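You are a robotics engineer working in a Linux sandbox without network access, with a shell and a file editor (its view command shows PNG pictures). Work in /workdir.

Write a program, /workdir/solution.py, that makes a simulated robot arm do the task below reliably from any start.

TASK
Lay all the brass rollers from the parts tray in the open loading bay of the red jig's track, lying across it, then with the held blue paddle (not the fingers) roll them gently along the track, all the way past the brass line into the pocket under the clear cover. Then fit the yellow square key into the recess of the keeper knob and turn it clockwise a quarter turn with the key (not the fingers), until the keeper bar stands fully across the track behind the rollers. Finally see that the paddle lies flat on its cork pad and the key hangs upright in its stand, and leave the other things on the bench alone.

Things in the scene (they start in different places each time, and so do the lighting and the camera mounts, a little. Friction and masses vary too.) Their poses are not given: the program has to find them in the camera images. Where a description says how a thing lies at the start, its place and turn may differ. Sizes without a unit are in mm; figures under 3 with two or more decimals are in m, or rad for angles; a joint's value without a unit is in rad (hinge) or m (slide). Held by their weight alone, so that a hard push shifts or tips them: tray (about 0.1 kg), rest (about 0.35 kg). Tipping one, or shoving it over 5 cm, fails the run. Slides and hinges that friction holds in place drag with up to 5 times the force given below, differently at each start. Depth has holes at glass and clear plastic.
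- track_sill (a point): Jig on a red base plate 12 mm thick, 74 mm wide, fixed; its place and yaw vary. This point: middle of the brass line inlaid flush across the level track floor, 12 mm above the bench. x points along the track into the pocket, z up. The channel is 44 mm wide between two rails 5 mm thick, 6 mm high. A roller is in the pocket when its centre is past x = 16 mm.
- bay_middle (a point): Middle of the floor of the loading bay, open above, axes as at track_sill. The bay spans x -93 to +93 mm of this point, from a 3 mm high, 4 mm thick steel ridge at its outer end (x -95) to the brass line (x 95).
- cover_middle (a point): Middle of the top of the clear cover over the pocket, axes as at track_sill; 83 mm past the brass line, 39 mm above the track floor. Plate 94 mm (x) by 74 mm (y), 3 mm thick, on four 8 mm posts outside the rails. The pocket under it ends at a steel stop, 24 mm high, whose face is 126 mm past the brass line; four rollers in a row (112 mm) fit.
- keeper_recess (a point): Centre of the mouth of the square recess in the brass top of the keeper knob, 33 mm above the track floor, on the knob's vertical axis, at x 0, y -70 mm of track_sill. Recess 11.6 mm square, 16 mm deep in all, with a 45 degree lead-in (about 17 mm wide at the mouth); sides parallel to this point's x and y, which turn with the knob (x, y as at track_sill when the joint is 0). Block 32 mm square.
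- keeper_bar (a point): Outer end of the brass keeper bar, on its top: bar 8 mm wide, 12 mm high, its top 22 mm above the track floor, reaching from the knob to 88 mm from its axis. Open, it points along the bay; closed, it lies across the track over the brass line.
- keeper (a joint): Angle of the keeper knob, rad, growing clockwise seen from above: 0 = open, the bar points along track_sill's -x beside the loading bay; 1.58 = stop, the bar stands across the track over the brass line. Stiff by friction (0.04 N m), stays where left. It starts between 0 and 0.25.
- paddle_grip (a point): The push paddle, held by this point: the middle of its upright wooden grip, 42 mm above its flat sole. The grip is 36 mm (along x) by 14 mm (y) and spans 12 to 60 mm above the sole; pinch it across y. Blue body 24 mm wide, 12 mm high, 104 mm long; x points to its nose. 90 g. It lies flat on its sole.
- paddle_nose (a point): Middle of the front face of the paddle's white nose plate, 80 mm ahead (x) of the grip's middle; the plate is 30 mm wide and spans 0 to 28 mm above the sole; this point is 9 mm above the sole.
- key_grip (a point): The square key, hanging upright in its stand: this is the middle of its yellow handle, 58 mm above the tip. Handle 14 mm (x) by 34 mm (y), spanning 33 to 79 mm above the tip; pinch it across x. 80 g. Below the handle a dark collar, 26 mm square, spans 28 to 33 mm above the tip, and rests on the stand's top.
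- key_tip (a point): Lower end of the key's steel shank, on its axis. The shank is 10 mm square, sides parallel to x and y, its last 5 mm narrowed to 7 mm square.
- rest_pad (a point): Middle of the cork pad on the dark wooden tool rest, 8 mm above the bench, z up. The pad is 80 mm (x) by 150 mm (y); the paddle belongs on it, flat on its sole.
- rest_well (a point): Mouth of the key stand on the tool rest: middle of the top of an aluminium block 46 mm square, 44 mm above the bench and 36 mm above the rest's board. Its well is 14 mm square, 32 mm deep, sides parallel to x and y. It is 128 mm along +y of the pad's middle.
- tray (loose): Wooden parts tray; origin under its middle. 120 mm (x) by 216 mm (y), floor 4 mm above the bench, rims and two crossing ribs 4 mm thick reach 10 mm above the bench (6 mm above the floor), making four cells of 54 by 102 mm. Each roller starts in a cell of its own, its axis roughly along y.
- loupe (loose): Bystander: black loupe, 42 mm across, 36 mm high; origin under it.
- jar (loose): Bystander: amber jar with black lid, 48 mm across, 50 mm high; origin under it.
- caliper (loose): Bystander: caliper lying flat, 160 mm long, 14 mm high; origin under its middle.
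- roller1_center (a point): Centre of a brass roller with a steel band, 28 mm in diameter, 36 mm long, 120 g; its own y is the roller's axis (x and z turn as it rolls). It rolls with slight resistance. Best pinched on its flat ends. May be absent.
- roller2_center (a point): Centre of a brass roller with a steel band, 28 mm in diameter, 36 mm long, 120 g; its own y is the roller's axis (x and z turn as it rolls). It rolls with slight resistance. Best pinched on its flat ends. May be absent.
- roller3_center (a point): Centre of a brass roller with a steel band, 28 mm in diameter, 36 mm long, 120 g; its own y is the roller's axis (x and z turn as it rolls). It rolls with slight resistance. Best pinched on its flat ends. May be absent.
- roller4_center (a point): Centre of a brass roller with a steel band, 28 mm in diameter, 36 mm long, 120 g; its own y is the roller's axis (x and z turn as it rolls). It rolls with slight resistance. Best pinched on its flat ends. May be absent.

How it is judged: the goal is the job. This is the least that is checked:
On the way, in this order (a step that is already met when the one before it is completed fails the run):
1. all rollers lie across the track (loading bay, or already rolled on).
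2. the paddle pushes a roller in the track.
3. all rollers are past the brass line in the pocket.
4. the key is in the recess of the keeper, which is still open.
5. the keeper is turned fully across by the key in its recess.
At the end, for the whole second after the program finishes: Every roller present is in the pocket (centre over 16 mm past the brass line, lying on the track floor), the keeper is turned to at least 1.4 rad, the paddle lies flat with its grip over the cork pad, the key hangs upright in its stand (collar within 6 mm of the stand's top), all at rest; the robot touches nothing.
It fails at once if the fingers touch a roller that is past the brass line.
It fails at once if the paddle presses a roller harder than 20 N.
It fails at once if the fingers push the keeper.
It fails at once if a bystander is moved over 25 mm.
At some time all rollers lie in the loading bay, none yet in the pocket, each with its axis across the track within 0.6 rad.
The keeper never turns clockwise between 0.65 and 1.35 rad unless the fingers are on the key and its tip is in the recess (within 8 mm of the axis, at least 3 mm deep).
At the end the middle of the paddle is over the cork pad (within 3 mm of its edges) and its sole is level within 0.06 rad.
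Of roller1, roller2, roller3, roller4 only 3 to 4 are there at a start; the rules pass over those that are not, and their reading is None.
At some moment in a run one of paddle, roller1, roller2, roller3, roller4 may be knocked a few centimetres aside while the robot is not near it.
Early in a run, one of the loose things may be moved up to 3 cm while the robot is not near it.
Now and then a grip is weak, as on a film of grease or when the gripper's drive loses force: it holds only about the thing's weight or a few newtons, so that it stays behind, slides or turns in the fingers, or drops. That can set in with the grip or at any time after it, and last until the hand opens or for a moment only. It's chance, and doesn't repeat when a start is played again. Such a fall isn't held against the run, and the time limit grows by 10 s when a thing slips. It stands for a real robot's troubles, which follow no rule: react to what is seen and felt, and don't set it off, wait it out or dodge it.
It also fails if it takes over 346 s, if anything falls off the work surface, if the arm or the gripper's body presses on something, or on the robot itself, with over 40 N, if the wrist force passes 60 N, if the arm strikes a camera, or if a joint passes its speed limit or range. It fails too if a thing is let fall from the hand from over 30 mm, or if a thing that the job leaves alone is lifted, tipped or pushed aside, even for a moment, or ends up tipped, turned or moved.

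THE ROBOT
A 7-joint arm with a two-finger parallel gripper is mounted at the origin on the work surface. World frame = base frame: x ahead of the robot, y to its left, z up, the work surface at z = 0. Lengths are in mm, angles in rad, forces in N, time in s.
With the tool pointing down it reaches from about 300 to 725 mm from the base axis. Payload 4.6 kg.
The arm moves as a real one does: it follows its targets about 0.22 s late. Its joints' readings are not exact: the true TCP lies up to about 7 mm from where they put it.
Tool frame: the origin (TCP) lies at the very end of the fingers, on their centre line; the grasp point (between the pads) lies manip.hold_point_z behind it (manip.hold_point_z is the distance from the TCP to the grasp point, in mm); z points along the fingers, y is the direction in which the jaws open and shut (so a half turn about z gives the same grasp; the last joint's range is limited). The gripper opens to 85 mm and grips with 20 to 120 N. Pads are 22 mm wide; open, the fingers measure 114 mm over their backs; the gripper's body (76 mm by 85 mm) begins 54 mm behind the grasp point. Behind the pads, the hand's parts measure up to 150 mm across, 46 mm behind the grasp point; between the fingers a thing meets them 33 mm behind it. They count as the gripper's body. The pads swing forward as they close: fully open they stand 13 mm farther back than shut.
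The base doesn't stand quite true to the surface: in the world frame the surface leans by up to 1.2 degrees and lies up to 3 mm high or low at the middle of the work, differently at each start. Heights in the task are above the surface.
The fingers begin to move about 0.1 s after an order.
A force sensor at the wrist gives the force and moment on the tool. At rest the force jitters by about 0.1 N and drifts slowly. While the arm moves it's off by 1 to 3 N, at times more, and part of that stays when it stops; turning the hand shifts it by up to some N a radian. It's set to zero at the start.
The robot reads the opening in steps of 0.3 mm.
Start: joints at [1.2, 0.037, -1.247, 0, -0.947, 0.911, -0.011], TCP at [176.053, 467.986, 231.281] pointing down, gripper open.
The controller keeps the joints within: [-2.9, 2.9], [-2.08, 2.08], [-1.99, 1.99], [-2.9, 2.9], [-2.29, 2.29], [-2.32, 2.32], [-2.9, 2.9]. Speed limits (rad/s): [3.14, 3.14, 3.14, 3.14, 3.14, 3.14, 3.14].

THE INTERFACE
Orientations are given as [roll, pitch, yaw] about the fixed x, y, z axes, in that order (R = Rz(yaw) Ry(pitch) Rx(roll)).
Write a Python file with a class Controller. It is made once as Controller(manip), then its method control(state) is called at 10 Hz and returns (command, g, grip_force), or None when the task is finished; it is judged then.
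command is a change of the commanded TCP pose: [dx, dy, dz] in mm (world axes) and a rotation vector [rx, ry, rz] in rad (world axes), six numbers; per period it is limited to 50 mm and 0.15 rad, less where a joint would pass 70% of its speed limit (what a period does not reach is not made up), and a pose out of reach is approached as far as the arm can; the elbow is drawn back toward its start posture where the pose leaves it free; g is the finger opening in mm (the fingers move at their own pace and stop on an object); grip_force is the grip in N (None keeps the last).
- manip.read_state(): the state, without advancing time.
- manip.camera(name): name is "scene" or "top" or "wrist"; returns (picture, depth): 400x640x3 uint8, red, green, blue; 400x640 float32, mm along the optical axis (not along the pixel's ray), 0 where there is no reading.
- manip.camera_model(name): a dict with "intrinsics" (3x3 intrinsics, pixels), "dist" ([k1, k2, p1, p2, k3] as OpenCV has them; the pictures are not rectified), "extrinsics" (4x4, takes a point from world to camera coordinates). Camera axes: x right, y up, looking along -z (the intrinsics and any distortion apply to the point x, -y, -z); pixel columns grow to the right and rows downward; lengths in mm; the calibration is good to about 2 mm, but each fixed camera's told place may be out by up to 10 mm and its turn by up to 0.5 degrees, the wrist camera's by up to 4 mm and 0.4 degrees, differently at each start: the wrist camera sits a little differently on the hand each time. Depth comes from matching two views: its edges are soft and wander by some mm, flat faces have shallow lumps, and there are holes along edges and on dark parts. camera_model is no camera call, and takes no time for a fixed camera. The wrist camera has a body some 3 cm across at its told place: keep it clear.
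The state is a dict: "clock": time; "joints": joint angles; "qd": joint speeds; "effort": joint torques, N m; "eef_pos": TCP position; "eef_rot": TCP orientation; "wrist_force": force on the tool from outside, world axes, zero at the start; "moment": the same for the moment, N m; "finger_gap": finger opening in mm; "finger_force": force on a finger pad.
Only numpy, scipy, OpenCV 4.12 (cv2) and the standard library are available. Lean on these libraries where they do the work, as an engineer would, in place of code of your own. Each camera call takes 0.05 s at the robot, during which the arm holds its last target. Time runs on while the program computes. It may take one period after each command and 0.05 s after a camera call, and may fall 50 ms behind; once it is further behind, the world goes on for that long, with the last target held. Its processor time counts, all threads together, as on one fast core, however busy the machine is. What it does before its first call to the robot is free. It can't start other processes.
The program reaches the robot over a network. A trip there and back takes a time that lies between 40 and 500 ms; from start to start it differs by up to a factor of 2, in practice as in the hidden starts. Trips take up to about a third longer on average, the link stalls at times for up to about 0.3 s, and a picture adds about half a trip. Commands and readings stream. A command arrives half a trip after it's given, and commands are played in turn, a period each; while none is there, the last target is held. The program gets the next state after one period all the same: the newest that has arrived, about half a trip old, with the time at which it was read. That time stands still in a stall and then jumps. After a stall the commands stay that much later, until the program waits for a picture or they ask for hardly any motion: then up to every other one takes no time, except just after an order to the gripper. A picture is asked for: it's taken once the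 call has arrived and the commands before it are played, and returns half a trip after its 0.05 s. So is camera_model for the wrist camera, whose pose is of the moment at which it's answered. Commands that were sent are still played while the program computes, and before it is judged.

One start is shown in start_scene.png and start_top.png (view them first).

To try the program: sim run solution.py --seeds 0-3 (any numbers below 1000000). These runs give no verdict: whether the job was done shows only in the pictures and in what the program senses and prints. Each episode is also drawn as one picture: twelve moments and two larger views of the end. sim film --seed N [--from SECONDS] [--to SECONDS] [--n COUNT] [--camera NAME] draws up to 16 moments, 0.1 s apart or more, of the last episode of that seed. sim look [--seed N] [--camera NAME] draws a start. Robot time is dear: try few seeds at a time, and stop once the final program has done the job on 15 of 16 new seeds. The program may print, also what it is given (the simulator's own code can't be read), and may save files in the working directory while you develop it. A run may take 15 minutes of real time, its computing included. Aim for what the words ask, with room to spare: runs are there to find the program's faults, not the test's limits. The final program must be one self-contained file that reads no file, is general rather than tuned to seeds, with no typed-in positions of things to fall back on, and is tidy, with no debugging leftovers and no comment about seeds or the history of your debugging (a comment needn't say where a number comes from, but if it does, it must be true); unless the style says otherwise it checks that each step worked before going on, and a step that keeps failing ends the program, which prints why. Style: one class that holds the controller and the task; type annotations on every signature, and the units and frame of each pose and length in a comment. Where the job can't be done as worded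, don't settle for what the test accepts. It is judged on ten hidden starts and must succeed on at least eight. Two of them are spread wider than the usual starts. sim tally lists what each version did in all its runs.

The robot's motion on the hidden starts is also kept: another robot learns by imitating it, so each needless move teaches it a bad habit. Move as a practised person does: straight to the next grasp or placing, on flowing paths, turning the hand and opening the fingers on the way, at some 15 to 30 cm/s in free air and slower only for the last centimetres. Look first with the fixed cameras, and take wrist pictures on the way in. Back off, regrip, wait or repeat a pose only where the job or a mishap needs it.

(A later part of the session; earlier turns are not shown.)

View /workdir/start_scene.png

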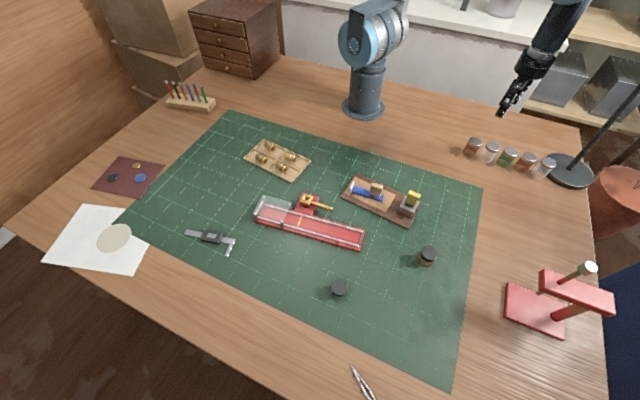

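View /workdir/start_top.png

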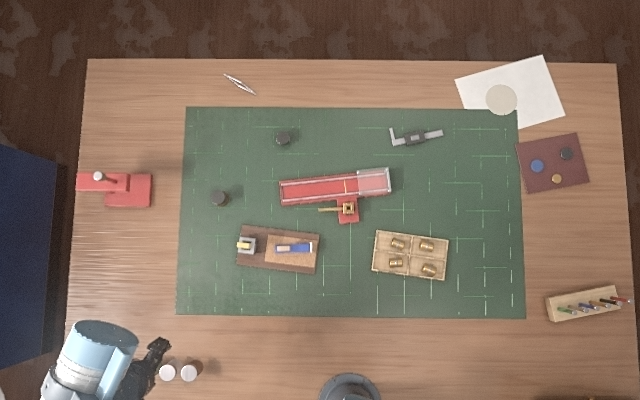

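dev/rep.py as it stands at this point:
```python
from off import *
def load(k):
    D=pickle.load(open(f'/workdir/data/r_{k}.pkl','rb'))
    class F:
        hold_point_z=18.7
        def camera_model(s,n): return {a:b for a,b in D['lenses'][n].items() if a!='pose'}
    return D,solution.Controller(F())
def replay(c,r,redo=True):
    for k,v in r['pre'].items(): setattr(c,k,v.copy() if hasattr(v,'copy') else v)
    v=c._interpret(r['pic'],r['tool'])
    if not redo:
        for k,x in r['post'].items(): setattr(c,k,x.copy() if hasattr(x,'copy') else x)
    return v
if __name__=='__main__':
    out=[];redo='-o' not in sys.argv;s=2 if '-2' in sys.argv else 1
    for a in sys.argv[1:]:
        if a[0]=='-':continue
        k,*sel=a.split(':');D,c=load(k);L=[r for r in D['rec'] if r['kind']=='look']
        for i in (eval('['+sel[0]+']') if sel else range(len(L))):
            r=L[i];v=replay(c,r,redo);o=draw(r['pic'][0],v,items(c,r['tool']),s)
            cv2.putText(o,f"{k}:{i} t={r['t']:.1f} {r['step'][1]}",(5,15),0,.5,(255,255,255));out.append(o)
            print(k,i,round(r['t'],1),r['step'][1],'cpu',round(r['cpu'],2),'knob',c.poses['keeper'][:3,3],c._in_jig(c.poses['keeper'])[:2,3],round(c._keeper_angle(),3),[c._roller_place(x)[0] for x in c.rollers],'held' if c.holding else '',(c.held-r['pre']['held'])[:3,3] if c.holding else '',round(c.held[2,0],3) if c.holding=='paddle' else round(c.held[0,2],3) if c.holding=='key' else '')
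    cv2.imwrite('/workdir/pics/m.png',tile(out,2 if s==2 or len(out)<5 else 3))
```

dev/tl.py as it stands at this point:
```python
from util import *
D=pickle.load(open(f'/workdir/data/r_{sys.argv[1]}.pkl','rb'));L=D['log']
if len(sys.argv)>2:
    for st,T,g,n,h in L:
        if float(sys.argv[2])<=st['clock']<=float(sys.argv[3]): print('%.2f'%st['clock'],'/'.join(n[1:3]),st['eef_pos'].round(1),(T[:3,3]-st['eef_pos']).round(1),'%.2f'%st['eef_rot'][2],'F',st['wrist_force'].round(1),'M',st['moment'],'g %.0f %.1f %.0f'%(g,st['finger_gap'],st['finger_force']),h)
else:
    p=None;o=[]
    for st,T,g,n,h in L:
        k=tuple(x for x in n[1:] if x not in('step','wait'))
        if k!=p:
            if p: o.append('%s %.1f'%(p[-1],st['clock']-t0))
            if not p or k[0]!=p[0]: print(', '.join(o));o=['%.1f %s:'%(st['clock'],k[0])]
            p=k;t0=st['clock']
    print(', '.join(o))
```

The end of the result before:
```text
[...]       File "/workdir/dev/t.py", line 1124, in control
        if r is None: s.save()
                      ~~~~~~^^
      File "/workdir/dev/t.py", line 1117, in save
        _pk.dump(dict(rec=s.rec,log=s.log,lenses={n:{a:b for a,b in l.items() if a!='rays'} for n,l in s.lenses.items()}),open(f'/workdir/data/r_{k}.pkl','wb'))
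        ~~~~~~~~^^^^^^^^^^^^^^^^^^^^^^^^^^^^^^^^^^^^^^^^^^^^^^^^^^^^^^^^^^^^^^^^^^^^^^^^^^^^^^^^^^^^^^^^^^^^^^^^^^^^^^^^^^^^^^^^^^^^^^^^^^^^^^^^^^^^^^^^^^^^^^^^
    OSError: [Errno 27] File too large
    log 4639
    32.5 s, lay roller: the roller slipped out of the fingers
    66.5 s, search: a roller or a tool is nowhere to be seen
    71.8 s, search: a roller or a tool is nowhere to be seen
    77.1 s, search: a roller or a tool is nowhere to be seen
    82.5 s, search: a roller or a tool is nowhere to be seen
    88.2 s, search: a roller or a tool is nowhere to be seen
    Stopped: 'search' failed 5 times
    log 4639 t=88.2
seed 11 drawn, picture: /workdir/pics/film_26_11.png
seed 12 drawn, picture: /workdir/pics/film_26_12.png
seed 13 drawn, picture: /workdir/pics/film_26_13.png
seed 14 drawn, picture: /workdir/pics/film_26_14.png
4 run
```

```bash
cd /workdir; wc -l solution.py; python3 dev/rep.py 5787:2,3,4 -o; python3 dev/tl.py 5787 13.5 18; python3 dev/tl.py 7906;  python3 dev/tl.py 7906 59.3 62; sim film --seed 13 --from 12.5 --to 15 --n 8 --camera wrist;  sim film --seed 14 --from 31 --to 40 --n 16 --camera scene
```

View /workdir/pics/m.png

View /workdir/pics/film_26_14.png

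View /workdir/pics/film_26_13.png

```text
1087 solution.py
5787 2 13.4 fetch_roller cpu 0.07 knob [621.26  55.51  50.75] [ -0. -70.] 0.179 ['b', 'l', 'l', 'l', 'l']   
5787 3 20.1 fetch_roller cpu 0.07 knob [621.3   55.34  50.72] [  0. -70.] 0.175 ['b', 'l', 'l', 'l', 'l']   
5787 4 26.8 fetch_roller cpu 0.07 knob [621.24  55.55  50.72] [  0. -70.] 0.177 ['b', 'l', 'l', 'l', 'l']   
13.60 fetch_roller/grasp [624.   54.5  93.8] [ 0.2  1.2 -7.1] -0.21 F [ 0.3  1.4 -0.2] M [-0.05  0.04  0.  ] g 44 52.1 0 None
13.70 fetch_roller/grasp [624.   54.6  93.8] [  0.3   1.8 -10.3] -0.21 F [0.3 1.2 0.1] M [-0.05  0.05  0.01] g 44 52.1 0 None
13.77 fetch_roller/grasp [624.   54.6  93.8] [  0.4   2.2 -13.1] -0.21 F [0.1 1.2 0.2] M [-0.06  0.03  0.  ] g 44 52.1 0 None
13.89 fetch_roller/grasp [623.6  54.9  92.8] [  0.9   2.3 -14.7] -0.24 F [0.3 1.1 1.2] M [-0.05  0.03  0.02] g 44 44.1 0 None
13.98 fetch_roller/grasp [623.4  55.2  90.6] [  1.1   2.4 -15. ] -0.29 F [0.6 1.4 0.2] M [-0.04  0.04  0.  ] g 44 44.1 0 None
14.08 fetch_roller/grasp [623.5  55.5  88. ] [  1.1   2.3 -14.8] -0.37 F [1.6 0.9 0.1] M [-0.05  0.03  0.02] g 44 44.1 0 None
14.17 fetch_roller/grasp [623.6  55.9  85.6] [  1.1   2.1 -14.9] -0.45 F [0.9 1.4 0. ] M [-0.03  0.04  0.02] g 44 44.1 0 None
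14.30 fetch_roller/grasp [623.7  56.5  81.8] [  1.    1.7 -13.7] -0.60 F [0.5 0.8 0.3] M [-0.02  0.04  0.02] g 44 44.1 0 None
14.40 fetch_roller/grasp [623.8  56.9  79.2] [  0.9   1.5 -13.6] -0.71 F [0.4 0.8 0.4] M [-0.01  0.02  0.02] g 44 44.1 0 None
14.49 fetch_roller/grasp [623.9  57.2  76.8] [  0.9   1.3 -14.2] -0.82 F [0.7 1.6 0.3] M [0.01 0.04 0.03] g 44 44.1 0 None
14.58 fetch_roller/grasp [623.9  57.5  74.5] [  0.8   1.  -15.3] -0.94 F [ 1.2  1.7 -0. ] M [0.   0.03 0.01] g 44 44.1 0 None
14.68 fetch_roller/grasp [624.   57.8  72. ] [  0.7   0.5 -17.1] -1.06 F [ 0.8  1.7 -0.3] M [0.04 0.02 0.02] g 44 44.1 0 None
14.78 fetch_roller/grasp [624.1  58.   69.7] [  0.5  -0.7 -22.5] -1.17 F [0.5 0.7 0.1] M [0.03 0.01 0.04] g 44 44.1 0 None
14.88 fetch_roller/grasp [624.1  58.2  67.1] [  0.1  -2.3 -27.8] -1.29 F [0.7 0.9 0.4] M [0.05 0.04 0.03] g 44 44.1 0 None
15.00 fetch_roller/grasp [624.2  58.3  63.5] [ -0.2  -3.4 -29. ] -1.44 F [ 1.1  0.4 -0.3] M [0.06 0.03 0.03] g 44 44.1 0 None
15.07 fetch_roller/grasp [624.2  58.3  61.1] [ -0.3  -4.  -29.6] -1.53 F [ 1.1  0.4 -0. ] M [0.06 0.03 0.03] g 44 44.1 0 None
15.19 fetch_roller/grasp [624.2  58.   56.2] [ -0.3  -3.6 -24.6] -1.66 F [ 1.5  1.1 -0.2] M [0.08 0.03 0.03] g 44 44.1 0 None
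15.30 fetch_roller/grasp [624.   57.2  50.1] [ -0.1  -2.9 -18.6] -1.73 F [ 1.9  0.7 -0.2] M [0.09 0.04 0.03] g 44 44.1 0 None
15.38 fetch_roller/grasp [624.1  56.5  44.8] [ -0.2  -2.1 -13.3] -1.76 F [ 1.8  0.7 -0.3] M [0.08 0.03 0.03] g 44 44.1 0 None
15.49 fetch_roller/grasp [623.9  55.8  38.7] [-0.  -1.4 -7.2] -1.77 F [ 1.4  1.  -0.1] M [0.08 0.03 0.03] g 44 44.1 0 None
15.60 fetch_roller/grasp [623.8  55.3  34.7] [ 0.1 -1.  -3.2] -1.78 F [ 1.6  0.6 -0.2] M [0.08 0.03 0.06] g 16 44.1 0 None
15.69 fetch_roller/grasp [623.8  55.2  33.2] [ 0.  -0.8 -1.6] -1.78 F [1.4 0.6 0.7] M [0.08 0.04 0.05] g 16 44.1 0 None
15.77 fetch_roller/grasp [624.   55.1  32.7] [-0.1 -0.7 -1.2] -1.78 F [0.2 1.5 4.2] M [ 0.16  0.43 -0.02] g 16 44.1 2 None
15.89 fetch_roller/grasp [624.   55.   32.5] [-0.1 -0.6 -0.9] -1.78 F [-1.2  1.8  6.8] M [ 0.09  0.57 -0.04] g 16 44.1 3 None
16.00 fetch_roller/grasp [622.4  55.   32.5] [ 1.5 -0.7 -1. ] -1.78 F [-12.7  17.3  36.6] M [ 2.3   3.75 -0.75] g 16 38.2 24 None
16.09 fetch_roller/grasp [622.4  55.2  32.6] [ 1.5 -0.8 -1. ] -1.78 F [-12.9  10.1  31.8] M [ 1.05  3.74 -0.65] g 16 38.2 22 None
16.18 fetch_roller/grasp [622.4  55.2  32.6] [ 1.5 -0.8 -1. ] -1.78 F [-13.1   9.7  32.1] M [ 1.05  3.77 -0.65] g 16 38.2 22 None
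16.29 fetch_roller/grasp [622.4  55.2  32.6] [ 1.5 -0.8 -1. ] -1.78 F [-13.1   9.9  31.8] M [ 1.07  3.76 -0.64] g 16 38.2 22 None
16.39 fetch_roller/grasp [622.4  55.2  32.6] [ 1.5 -0.8 -1. ] -1.78 F [-13.2   9.8  31.4] M [ 1.08  3.77 -0.64] g 16 38.2 22 None
16.48 fetch_roller/grasp [622.4  55.2  32.6] [ 1.4 -0.8 -1. ] -1.78 F [-13.7   9.8  31.3] M [ 1.06  3.9  -0.65] g 16 38.2 22 None
16.59 fetch_roller/grasp [622.4  55.2  32.6] [ 1.4 -0.8 -1. ] -1.78 F [-14.2   9.6  31.3] M [ 1.04  3.98 -0.68] g 16 38.2 22 None
16.69 fetch_roller/grasp [622.5  55.2  32.6] [ 1.4 -0.8 -1. ] -1.78 F [-14.5   9.5  31.4] M [ 1.02  4.06 -0.7 ] g 16 38.2 22 None
16.79 fetch_roller/grasp [622.5  55.2  32.6] [ 1.4 -0.9 -1. ] -1.78 F [-15.1   9.3  31.4] M [ 1.    4.13 -0.71] g 16 38.2 22 None
16.88 fetch_roller/grasp [622.5  55.2  32.6] [ 1.4 -0.8 -1.1] -1.78 F [-15.4   9.1  30.5] M [ 1.    4.18 -0.71] g 16 38.2 21 None
16.98 fetch_roller/grasp [622.5  55.2  32.6] [ 1.4 -0.9 -1.1] -1.78 F [-15.6   9.2  30.6] M [ 0.98  4.26 -0.71] g 16 38.2 21 None
17.09 fetch_roller/grasp [622.5  55.2  32.6] [ 1.4 -0.8 -1.1] -1.78 F [-15.8   9.2  30.8] M [ 0.98  4.3  -0.72] g 44 38.2 21 None
17.19 fetch_roller/grasp [622.5  55.2  32.6] [ 1.4 -0.9 -1.1] -1.78 F [-15.9   9.2  31. ] M [ 0.96  4.35 -0.73] g 44 38.2 21 None
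17.30 fetch_roller/grasp [622.5  55.2  32.6] [ 1.4 -0.9 -1.1] -1.78 F [-15.8   9.3  31. ] M [ 0.96  4.3  -0.72] g 44 38.2 21 None
17.38 fetch_roller/grasp [622.5  55.2  32.6] [ 1.4 -0.9 -1.1] -1.78 F [-15.8   9.1  30.9] M [ 0.93  4.3  -0.72] g 44 38.2 21 None
17.49 fetch_roller/look_at [623.4  55.3  32.5] [ 0.4 -0.9  2.4] -1.78 F [1.5 0.4 5.6] M [-0.01  0.12  0.05] g 44 43.3 2 None
17.59 fetch_roller/look_at [624.3  54.9  32.4] [-0.8 -0.4 12.6] -1.78 F [-1.2  2.4 10.6] M [ 0.17  0.9  -0.08] g 44 44.1 5 None
17.68 fetch_roller/look_at [624.3  54.9  32.4] [-1.  -0.4 21.9] -1.78 F [-1.1  2.1 10.7] M [ 0.18  0.89 -0.08] g 44 44.1 5 None
17.79 fetch_roller/look_at [624.3  54.9  32.4] [-1.  -0.3 26.6] -1.78 F [-1.5  2.3 10.7] M [ 0.17  0.9  -0.1 ] g 44 44.1 5 None
17.90 fetch_roller/look_at [624.3  54.9  32.5] [-1.  -0.4 30. ] -1.78 F [-1.2  2.2 10.1] M [ 0.18  0.89 -0.09] g 52 44.1 5 None
18.00 fetch_roller/look_at [624.1  54.8  34.2] [-0.7 -0.3 31.2] -1.78 F [1.9 0.3 0. ] M [0.11 0.03 0.03] g 52 44.1 0 None

0.0 fetch_roller:, glide 2.6, settle 0.5, glide 1.1, settle 0.5, grasp 0.5
5.2 lay_roller:, glide 1.8, settle 0.5, glide 1.1, settle 0.4, release 0.4
9.4 fetch_roller:, glide 1.8, settle 0.6, glide 1.0, settle 0.3, grasp 0.5
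13.6 lay_roller:, glide 1.8, settle 0.7, glide 1.1, settle 0.4, release 0.4
18.1 fetch_roller:, glide 1.8, settle 0.6, glide 1.0, settle 0.3, grasp 0.4
22.2 lay_roller:, glide 1.8, settle 0.6, glide 1.2, settle 0.4, release 0.4
26.6 fetch_roller:, glide 1.8, settle 0.5, glide 1.1, settle 0.3, grasp 0.4
30.7 lay_roller:, glide 1.8, settle 0.5, glide 1.1, settle 0.4, release 0.5
35.0 fetch_paddle:, glide 2.1, settle 0.6, glide 1.2, settle 0.3, grasp 0.5
39.7 push_rollers:, glide 2.7, settle 0.5, glide 5.0, settle 0.4
48.4 stow_paddle:, glide 2.4, settle 0.5, glide 1.0, settle 0.4, release 0.4
53.1 fetch_key:, glide 1.0, settle 0.6, glide 1.2, settle 0.3, grasp 0.5
56.8 turn_keeper:, glide 1.5, settle 0.5, glide 1.0, insert 1.2, twist 2.3, settle 0.6
63.8 stow_key:, glide 1.4, settle 0.5, glide 0.9, insert 1.7, release 0.4
68.8 check_rest:, glide 0.9
59.37 turn_keeper/insert [611.7 -26.3 111.2] [  1.2  -0.9 -18.5] -0.22 F [-1.3  0.8 -0.5] M [-0.01  0.01  0.02] g 2 13.6 30 key
59.47 turn_keeper/insert [611.8 -26.3 111.1] [  1.2  -1.  -22.2] -0.22 F [-1.6  1.  -0.4] M [-0.01  0.    0.01] g 2 13.6 30 key
59.55 turn_keeper/insert [611.9 -26.3 110.6] [  1.1  -0.9 -23.5] -0.22 F [-1.6  1.1 -0.1] M [-0.01  0.02  0.01] g 2 13.6 30 key
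59.67 turn_keeper/insert [612.7 -26.6 105.7] [  0.3  -0.7 -20.4] -0.21 F [-1.6  0.7 -0.4] M [-0.01  0.    0.01] g 2 13.6 30 key
59.77 turn_keeper/insert [612.8 -26.8  99. ] [  0.3  -0.5 -15.3] -0.21 F [-1.2  1.1 -0.6] M [-0.01 -0.01  0.01] g 2 13.6 30 key
59.88 turn_keeper/insert [612.8 -26.9  93.5] [  0.3  -0.4 -11.2] -0.21 F [-0.9  0.8 -0.4] M [-0.01  0.    0.01] g 2 13.6 30 key
59.98 turn_keeper/insert [612.9 -27.   90. ] [ 0.2 -0.3 -9.2] -0.21 F [-1.4  1.2 -0.3] M [-0.02  0.    0.01] g 2 13.6 30 key
60.08 turn_keeper/insert [613.1 -27.   87.6] [ 0.1 -0.3 -8.2] -0.21 F [-1.1  1.1 -0.3] M [-0.02 -0.01  0.02] g 2 13.6 30 key
60.17 turn_keeper/insert [613.2 -27.1  85.9] [ 0.  -0.3 -8. ] -0.21 F [-1.4  1.5 -0.6] M [-0.01  0.01  0.02] g 2 13.6 30 key
60.27 turn_keeper/insert [613.2 -27.1  84.2] [ 0.  -0.3 -7.8] -0.21 F [-1.1  1.7 -0.5] M [-0.   -0.01  0.03] g 2 13.6 30 key
60.38 turn_keeper/insert [613.2 -27.1  82.7] [ 0.  -0.3 -7.7] -0.21 F [-1.2  1.3 -0.4] M [-0.02 -0.01  0.02] g 2 13.6 30 key
60.48 turn_keeper/insert [613.3 -27.1  81.2] [ 0.  -0.4 -7.7] -0.21 F [-1.4  1.6 -0.5] M [ 0.   -0.01  0.  ] g 2 13.6 30 key
60.57 turn_keeper/insert [613.3 -27.1  79.8] [ 0.  -0.4 -7.8] -0.21 F [-1.2  1.4 -0.1] M [ 0.01 -0.01  0.01] g 2 13.6 30 key
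60.67 turn_keeper/insert [613.3 -27.1  78.4] [ 0.  -0.4 -6.6] -0.21 F [-1.2  1.6 -0.3] M [0.   0.   0.01] g 2 13.6 30 key
60.76 turn_keeper/insert [613.3 -27.1  77. ] [-0.  -0.4 -5.3] -0.21 F [-1.1  1.5 -0.6] M [0.01 0.01 0.01] g 2 13.6 30 key
60.88 turn_keeper/insert [613.3 -27.1  75.3] [-0.  -0.4 -3.6] -0.21 F [-1.4  1.8 -0.3] M [0.   0.02 0.01] g 2 13.6 30 key
60.98 turn_keeper/twist [613.3 -27.1  73.9] [-0.1 -0.4 -2.1] -0.21 F [-1.4  1.2 -0.7] M [0.01 0.02 0.01] g 2 13.6 30 key
61.06 turn_keeper/twist [613.4 -27.1  73. ] [-0.1 -0.4 -1.2] -0.21 F [-1.2  1.2 -0.5] M [0.   0.01 0.02] g 2 13.6 30 key
61.17 turn_keeper/twist [613.4 -27.1  72.4] [-0.1 -0.4 -0.7] -0.21 F [-1.6  1.2 -0.4] M [-0.02  0.01  0.02] g 2 13.6 30 key
61.27 turn_keeper/twist [613.4 -27.1  72.2] [-0.1 -0.5 -0.4] -0.21 F [-1.4  1.3 -0.5] M [ 0.    0.03 -0.  ] g 2 13.3 62 key
61.33 turn_keeper/twist [613.4 -27.1  72.1] [-0.2 -0.5 -0.4] -0.22 F [-1.3  1.1 -0.4] M [0.   0.04 0.02] g 2 13.3 62 key
61.48 turn_keeper/twist [613.4 -27.1  72. ] [-0.2 -0.5 -0.3] -0.26 F [-2.2  2.1 -0.2] M [0.01 0.17 0.02] g 2 13.3 62 key
61.58 turn_keeper/twist [613.3 -27.2  72. ] [-0.1 -0.4 -0.2] -0.32 F [-3.7  1.8 -0.5] M [0.02 0.42 0.01] g 2 13.3 63 key
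61.65 turn_keeper/twist [613.2 -27.3  71.9] [-0.1 -0.3 -0.2] -0.38 F [-4.7  2.  -0.5] M [0.02 0.73 0.03] g 2 13.3 63 key
61.76 turn_keeper/twist [613.1 -27.4  71.8] [ 0.  -0.2 -0. ] -0.48 F [-5.   3.2  1. ] M [0.32 0.74 0.17] g 2 13.3 63 key
61.87 turn_keeper/twist [613.2 -27.5  71.7] [-0.1 -0.2  0. ] -0.60 F [-5.7  4.3  3.8] M [0.5  0.95 0.17] g 2 13.3 63 key
61.97 turn_keeper/twist [613.1 -27.5  71.7] [-0.1 -0.1  0.1] -0.71 F [-5.2  3.5  5.9] M [0.42 1.05 0.18] g 2 13.3 64 key
picture: /workdir/pics/part_0_13.png
picture: /workdir/pics/part_1_14.png
```

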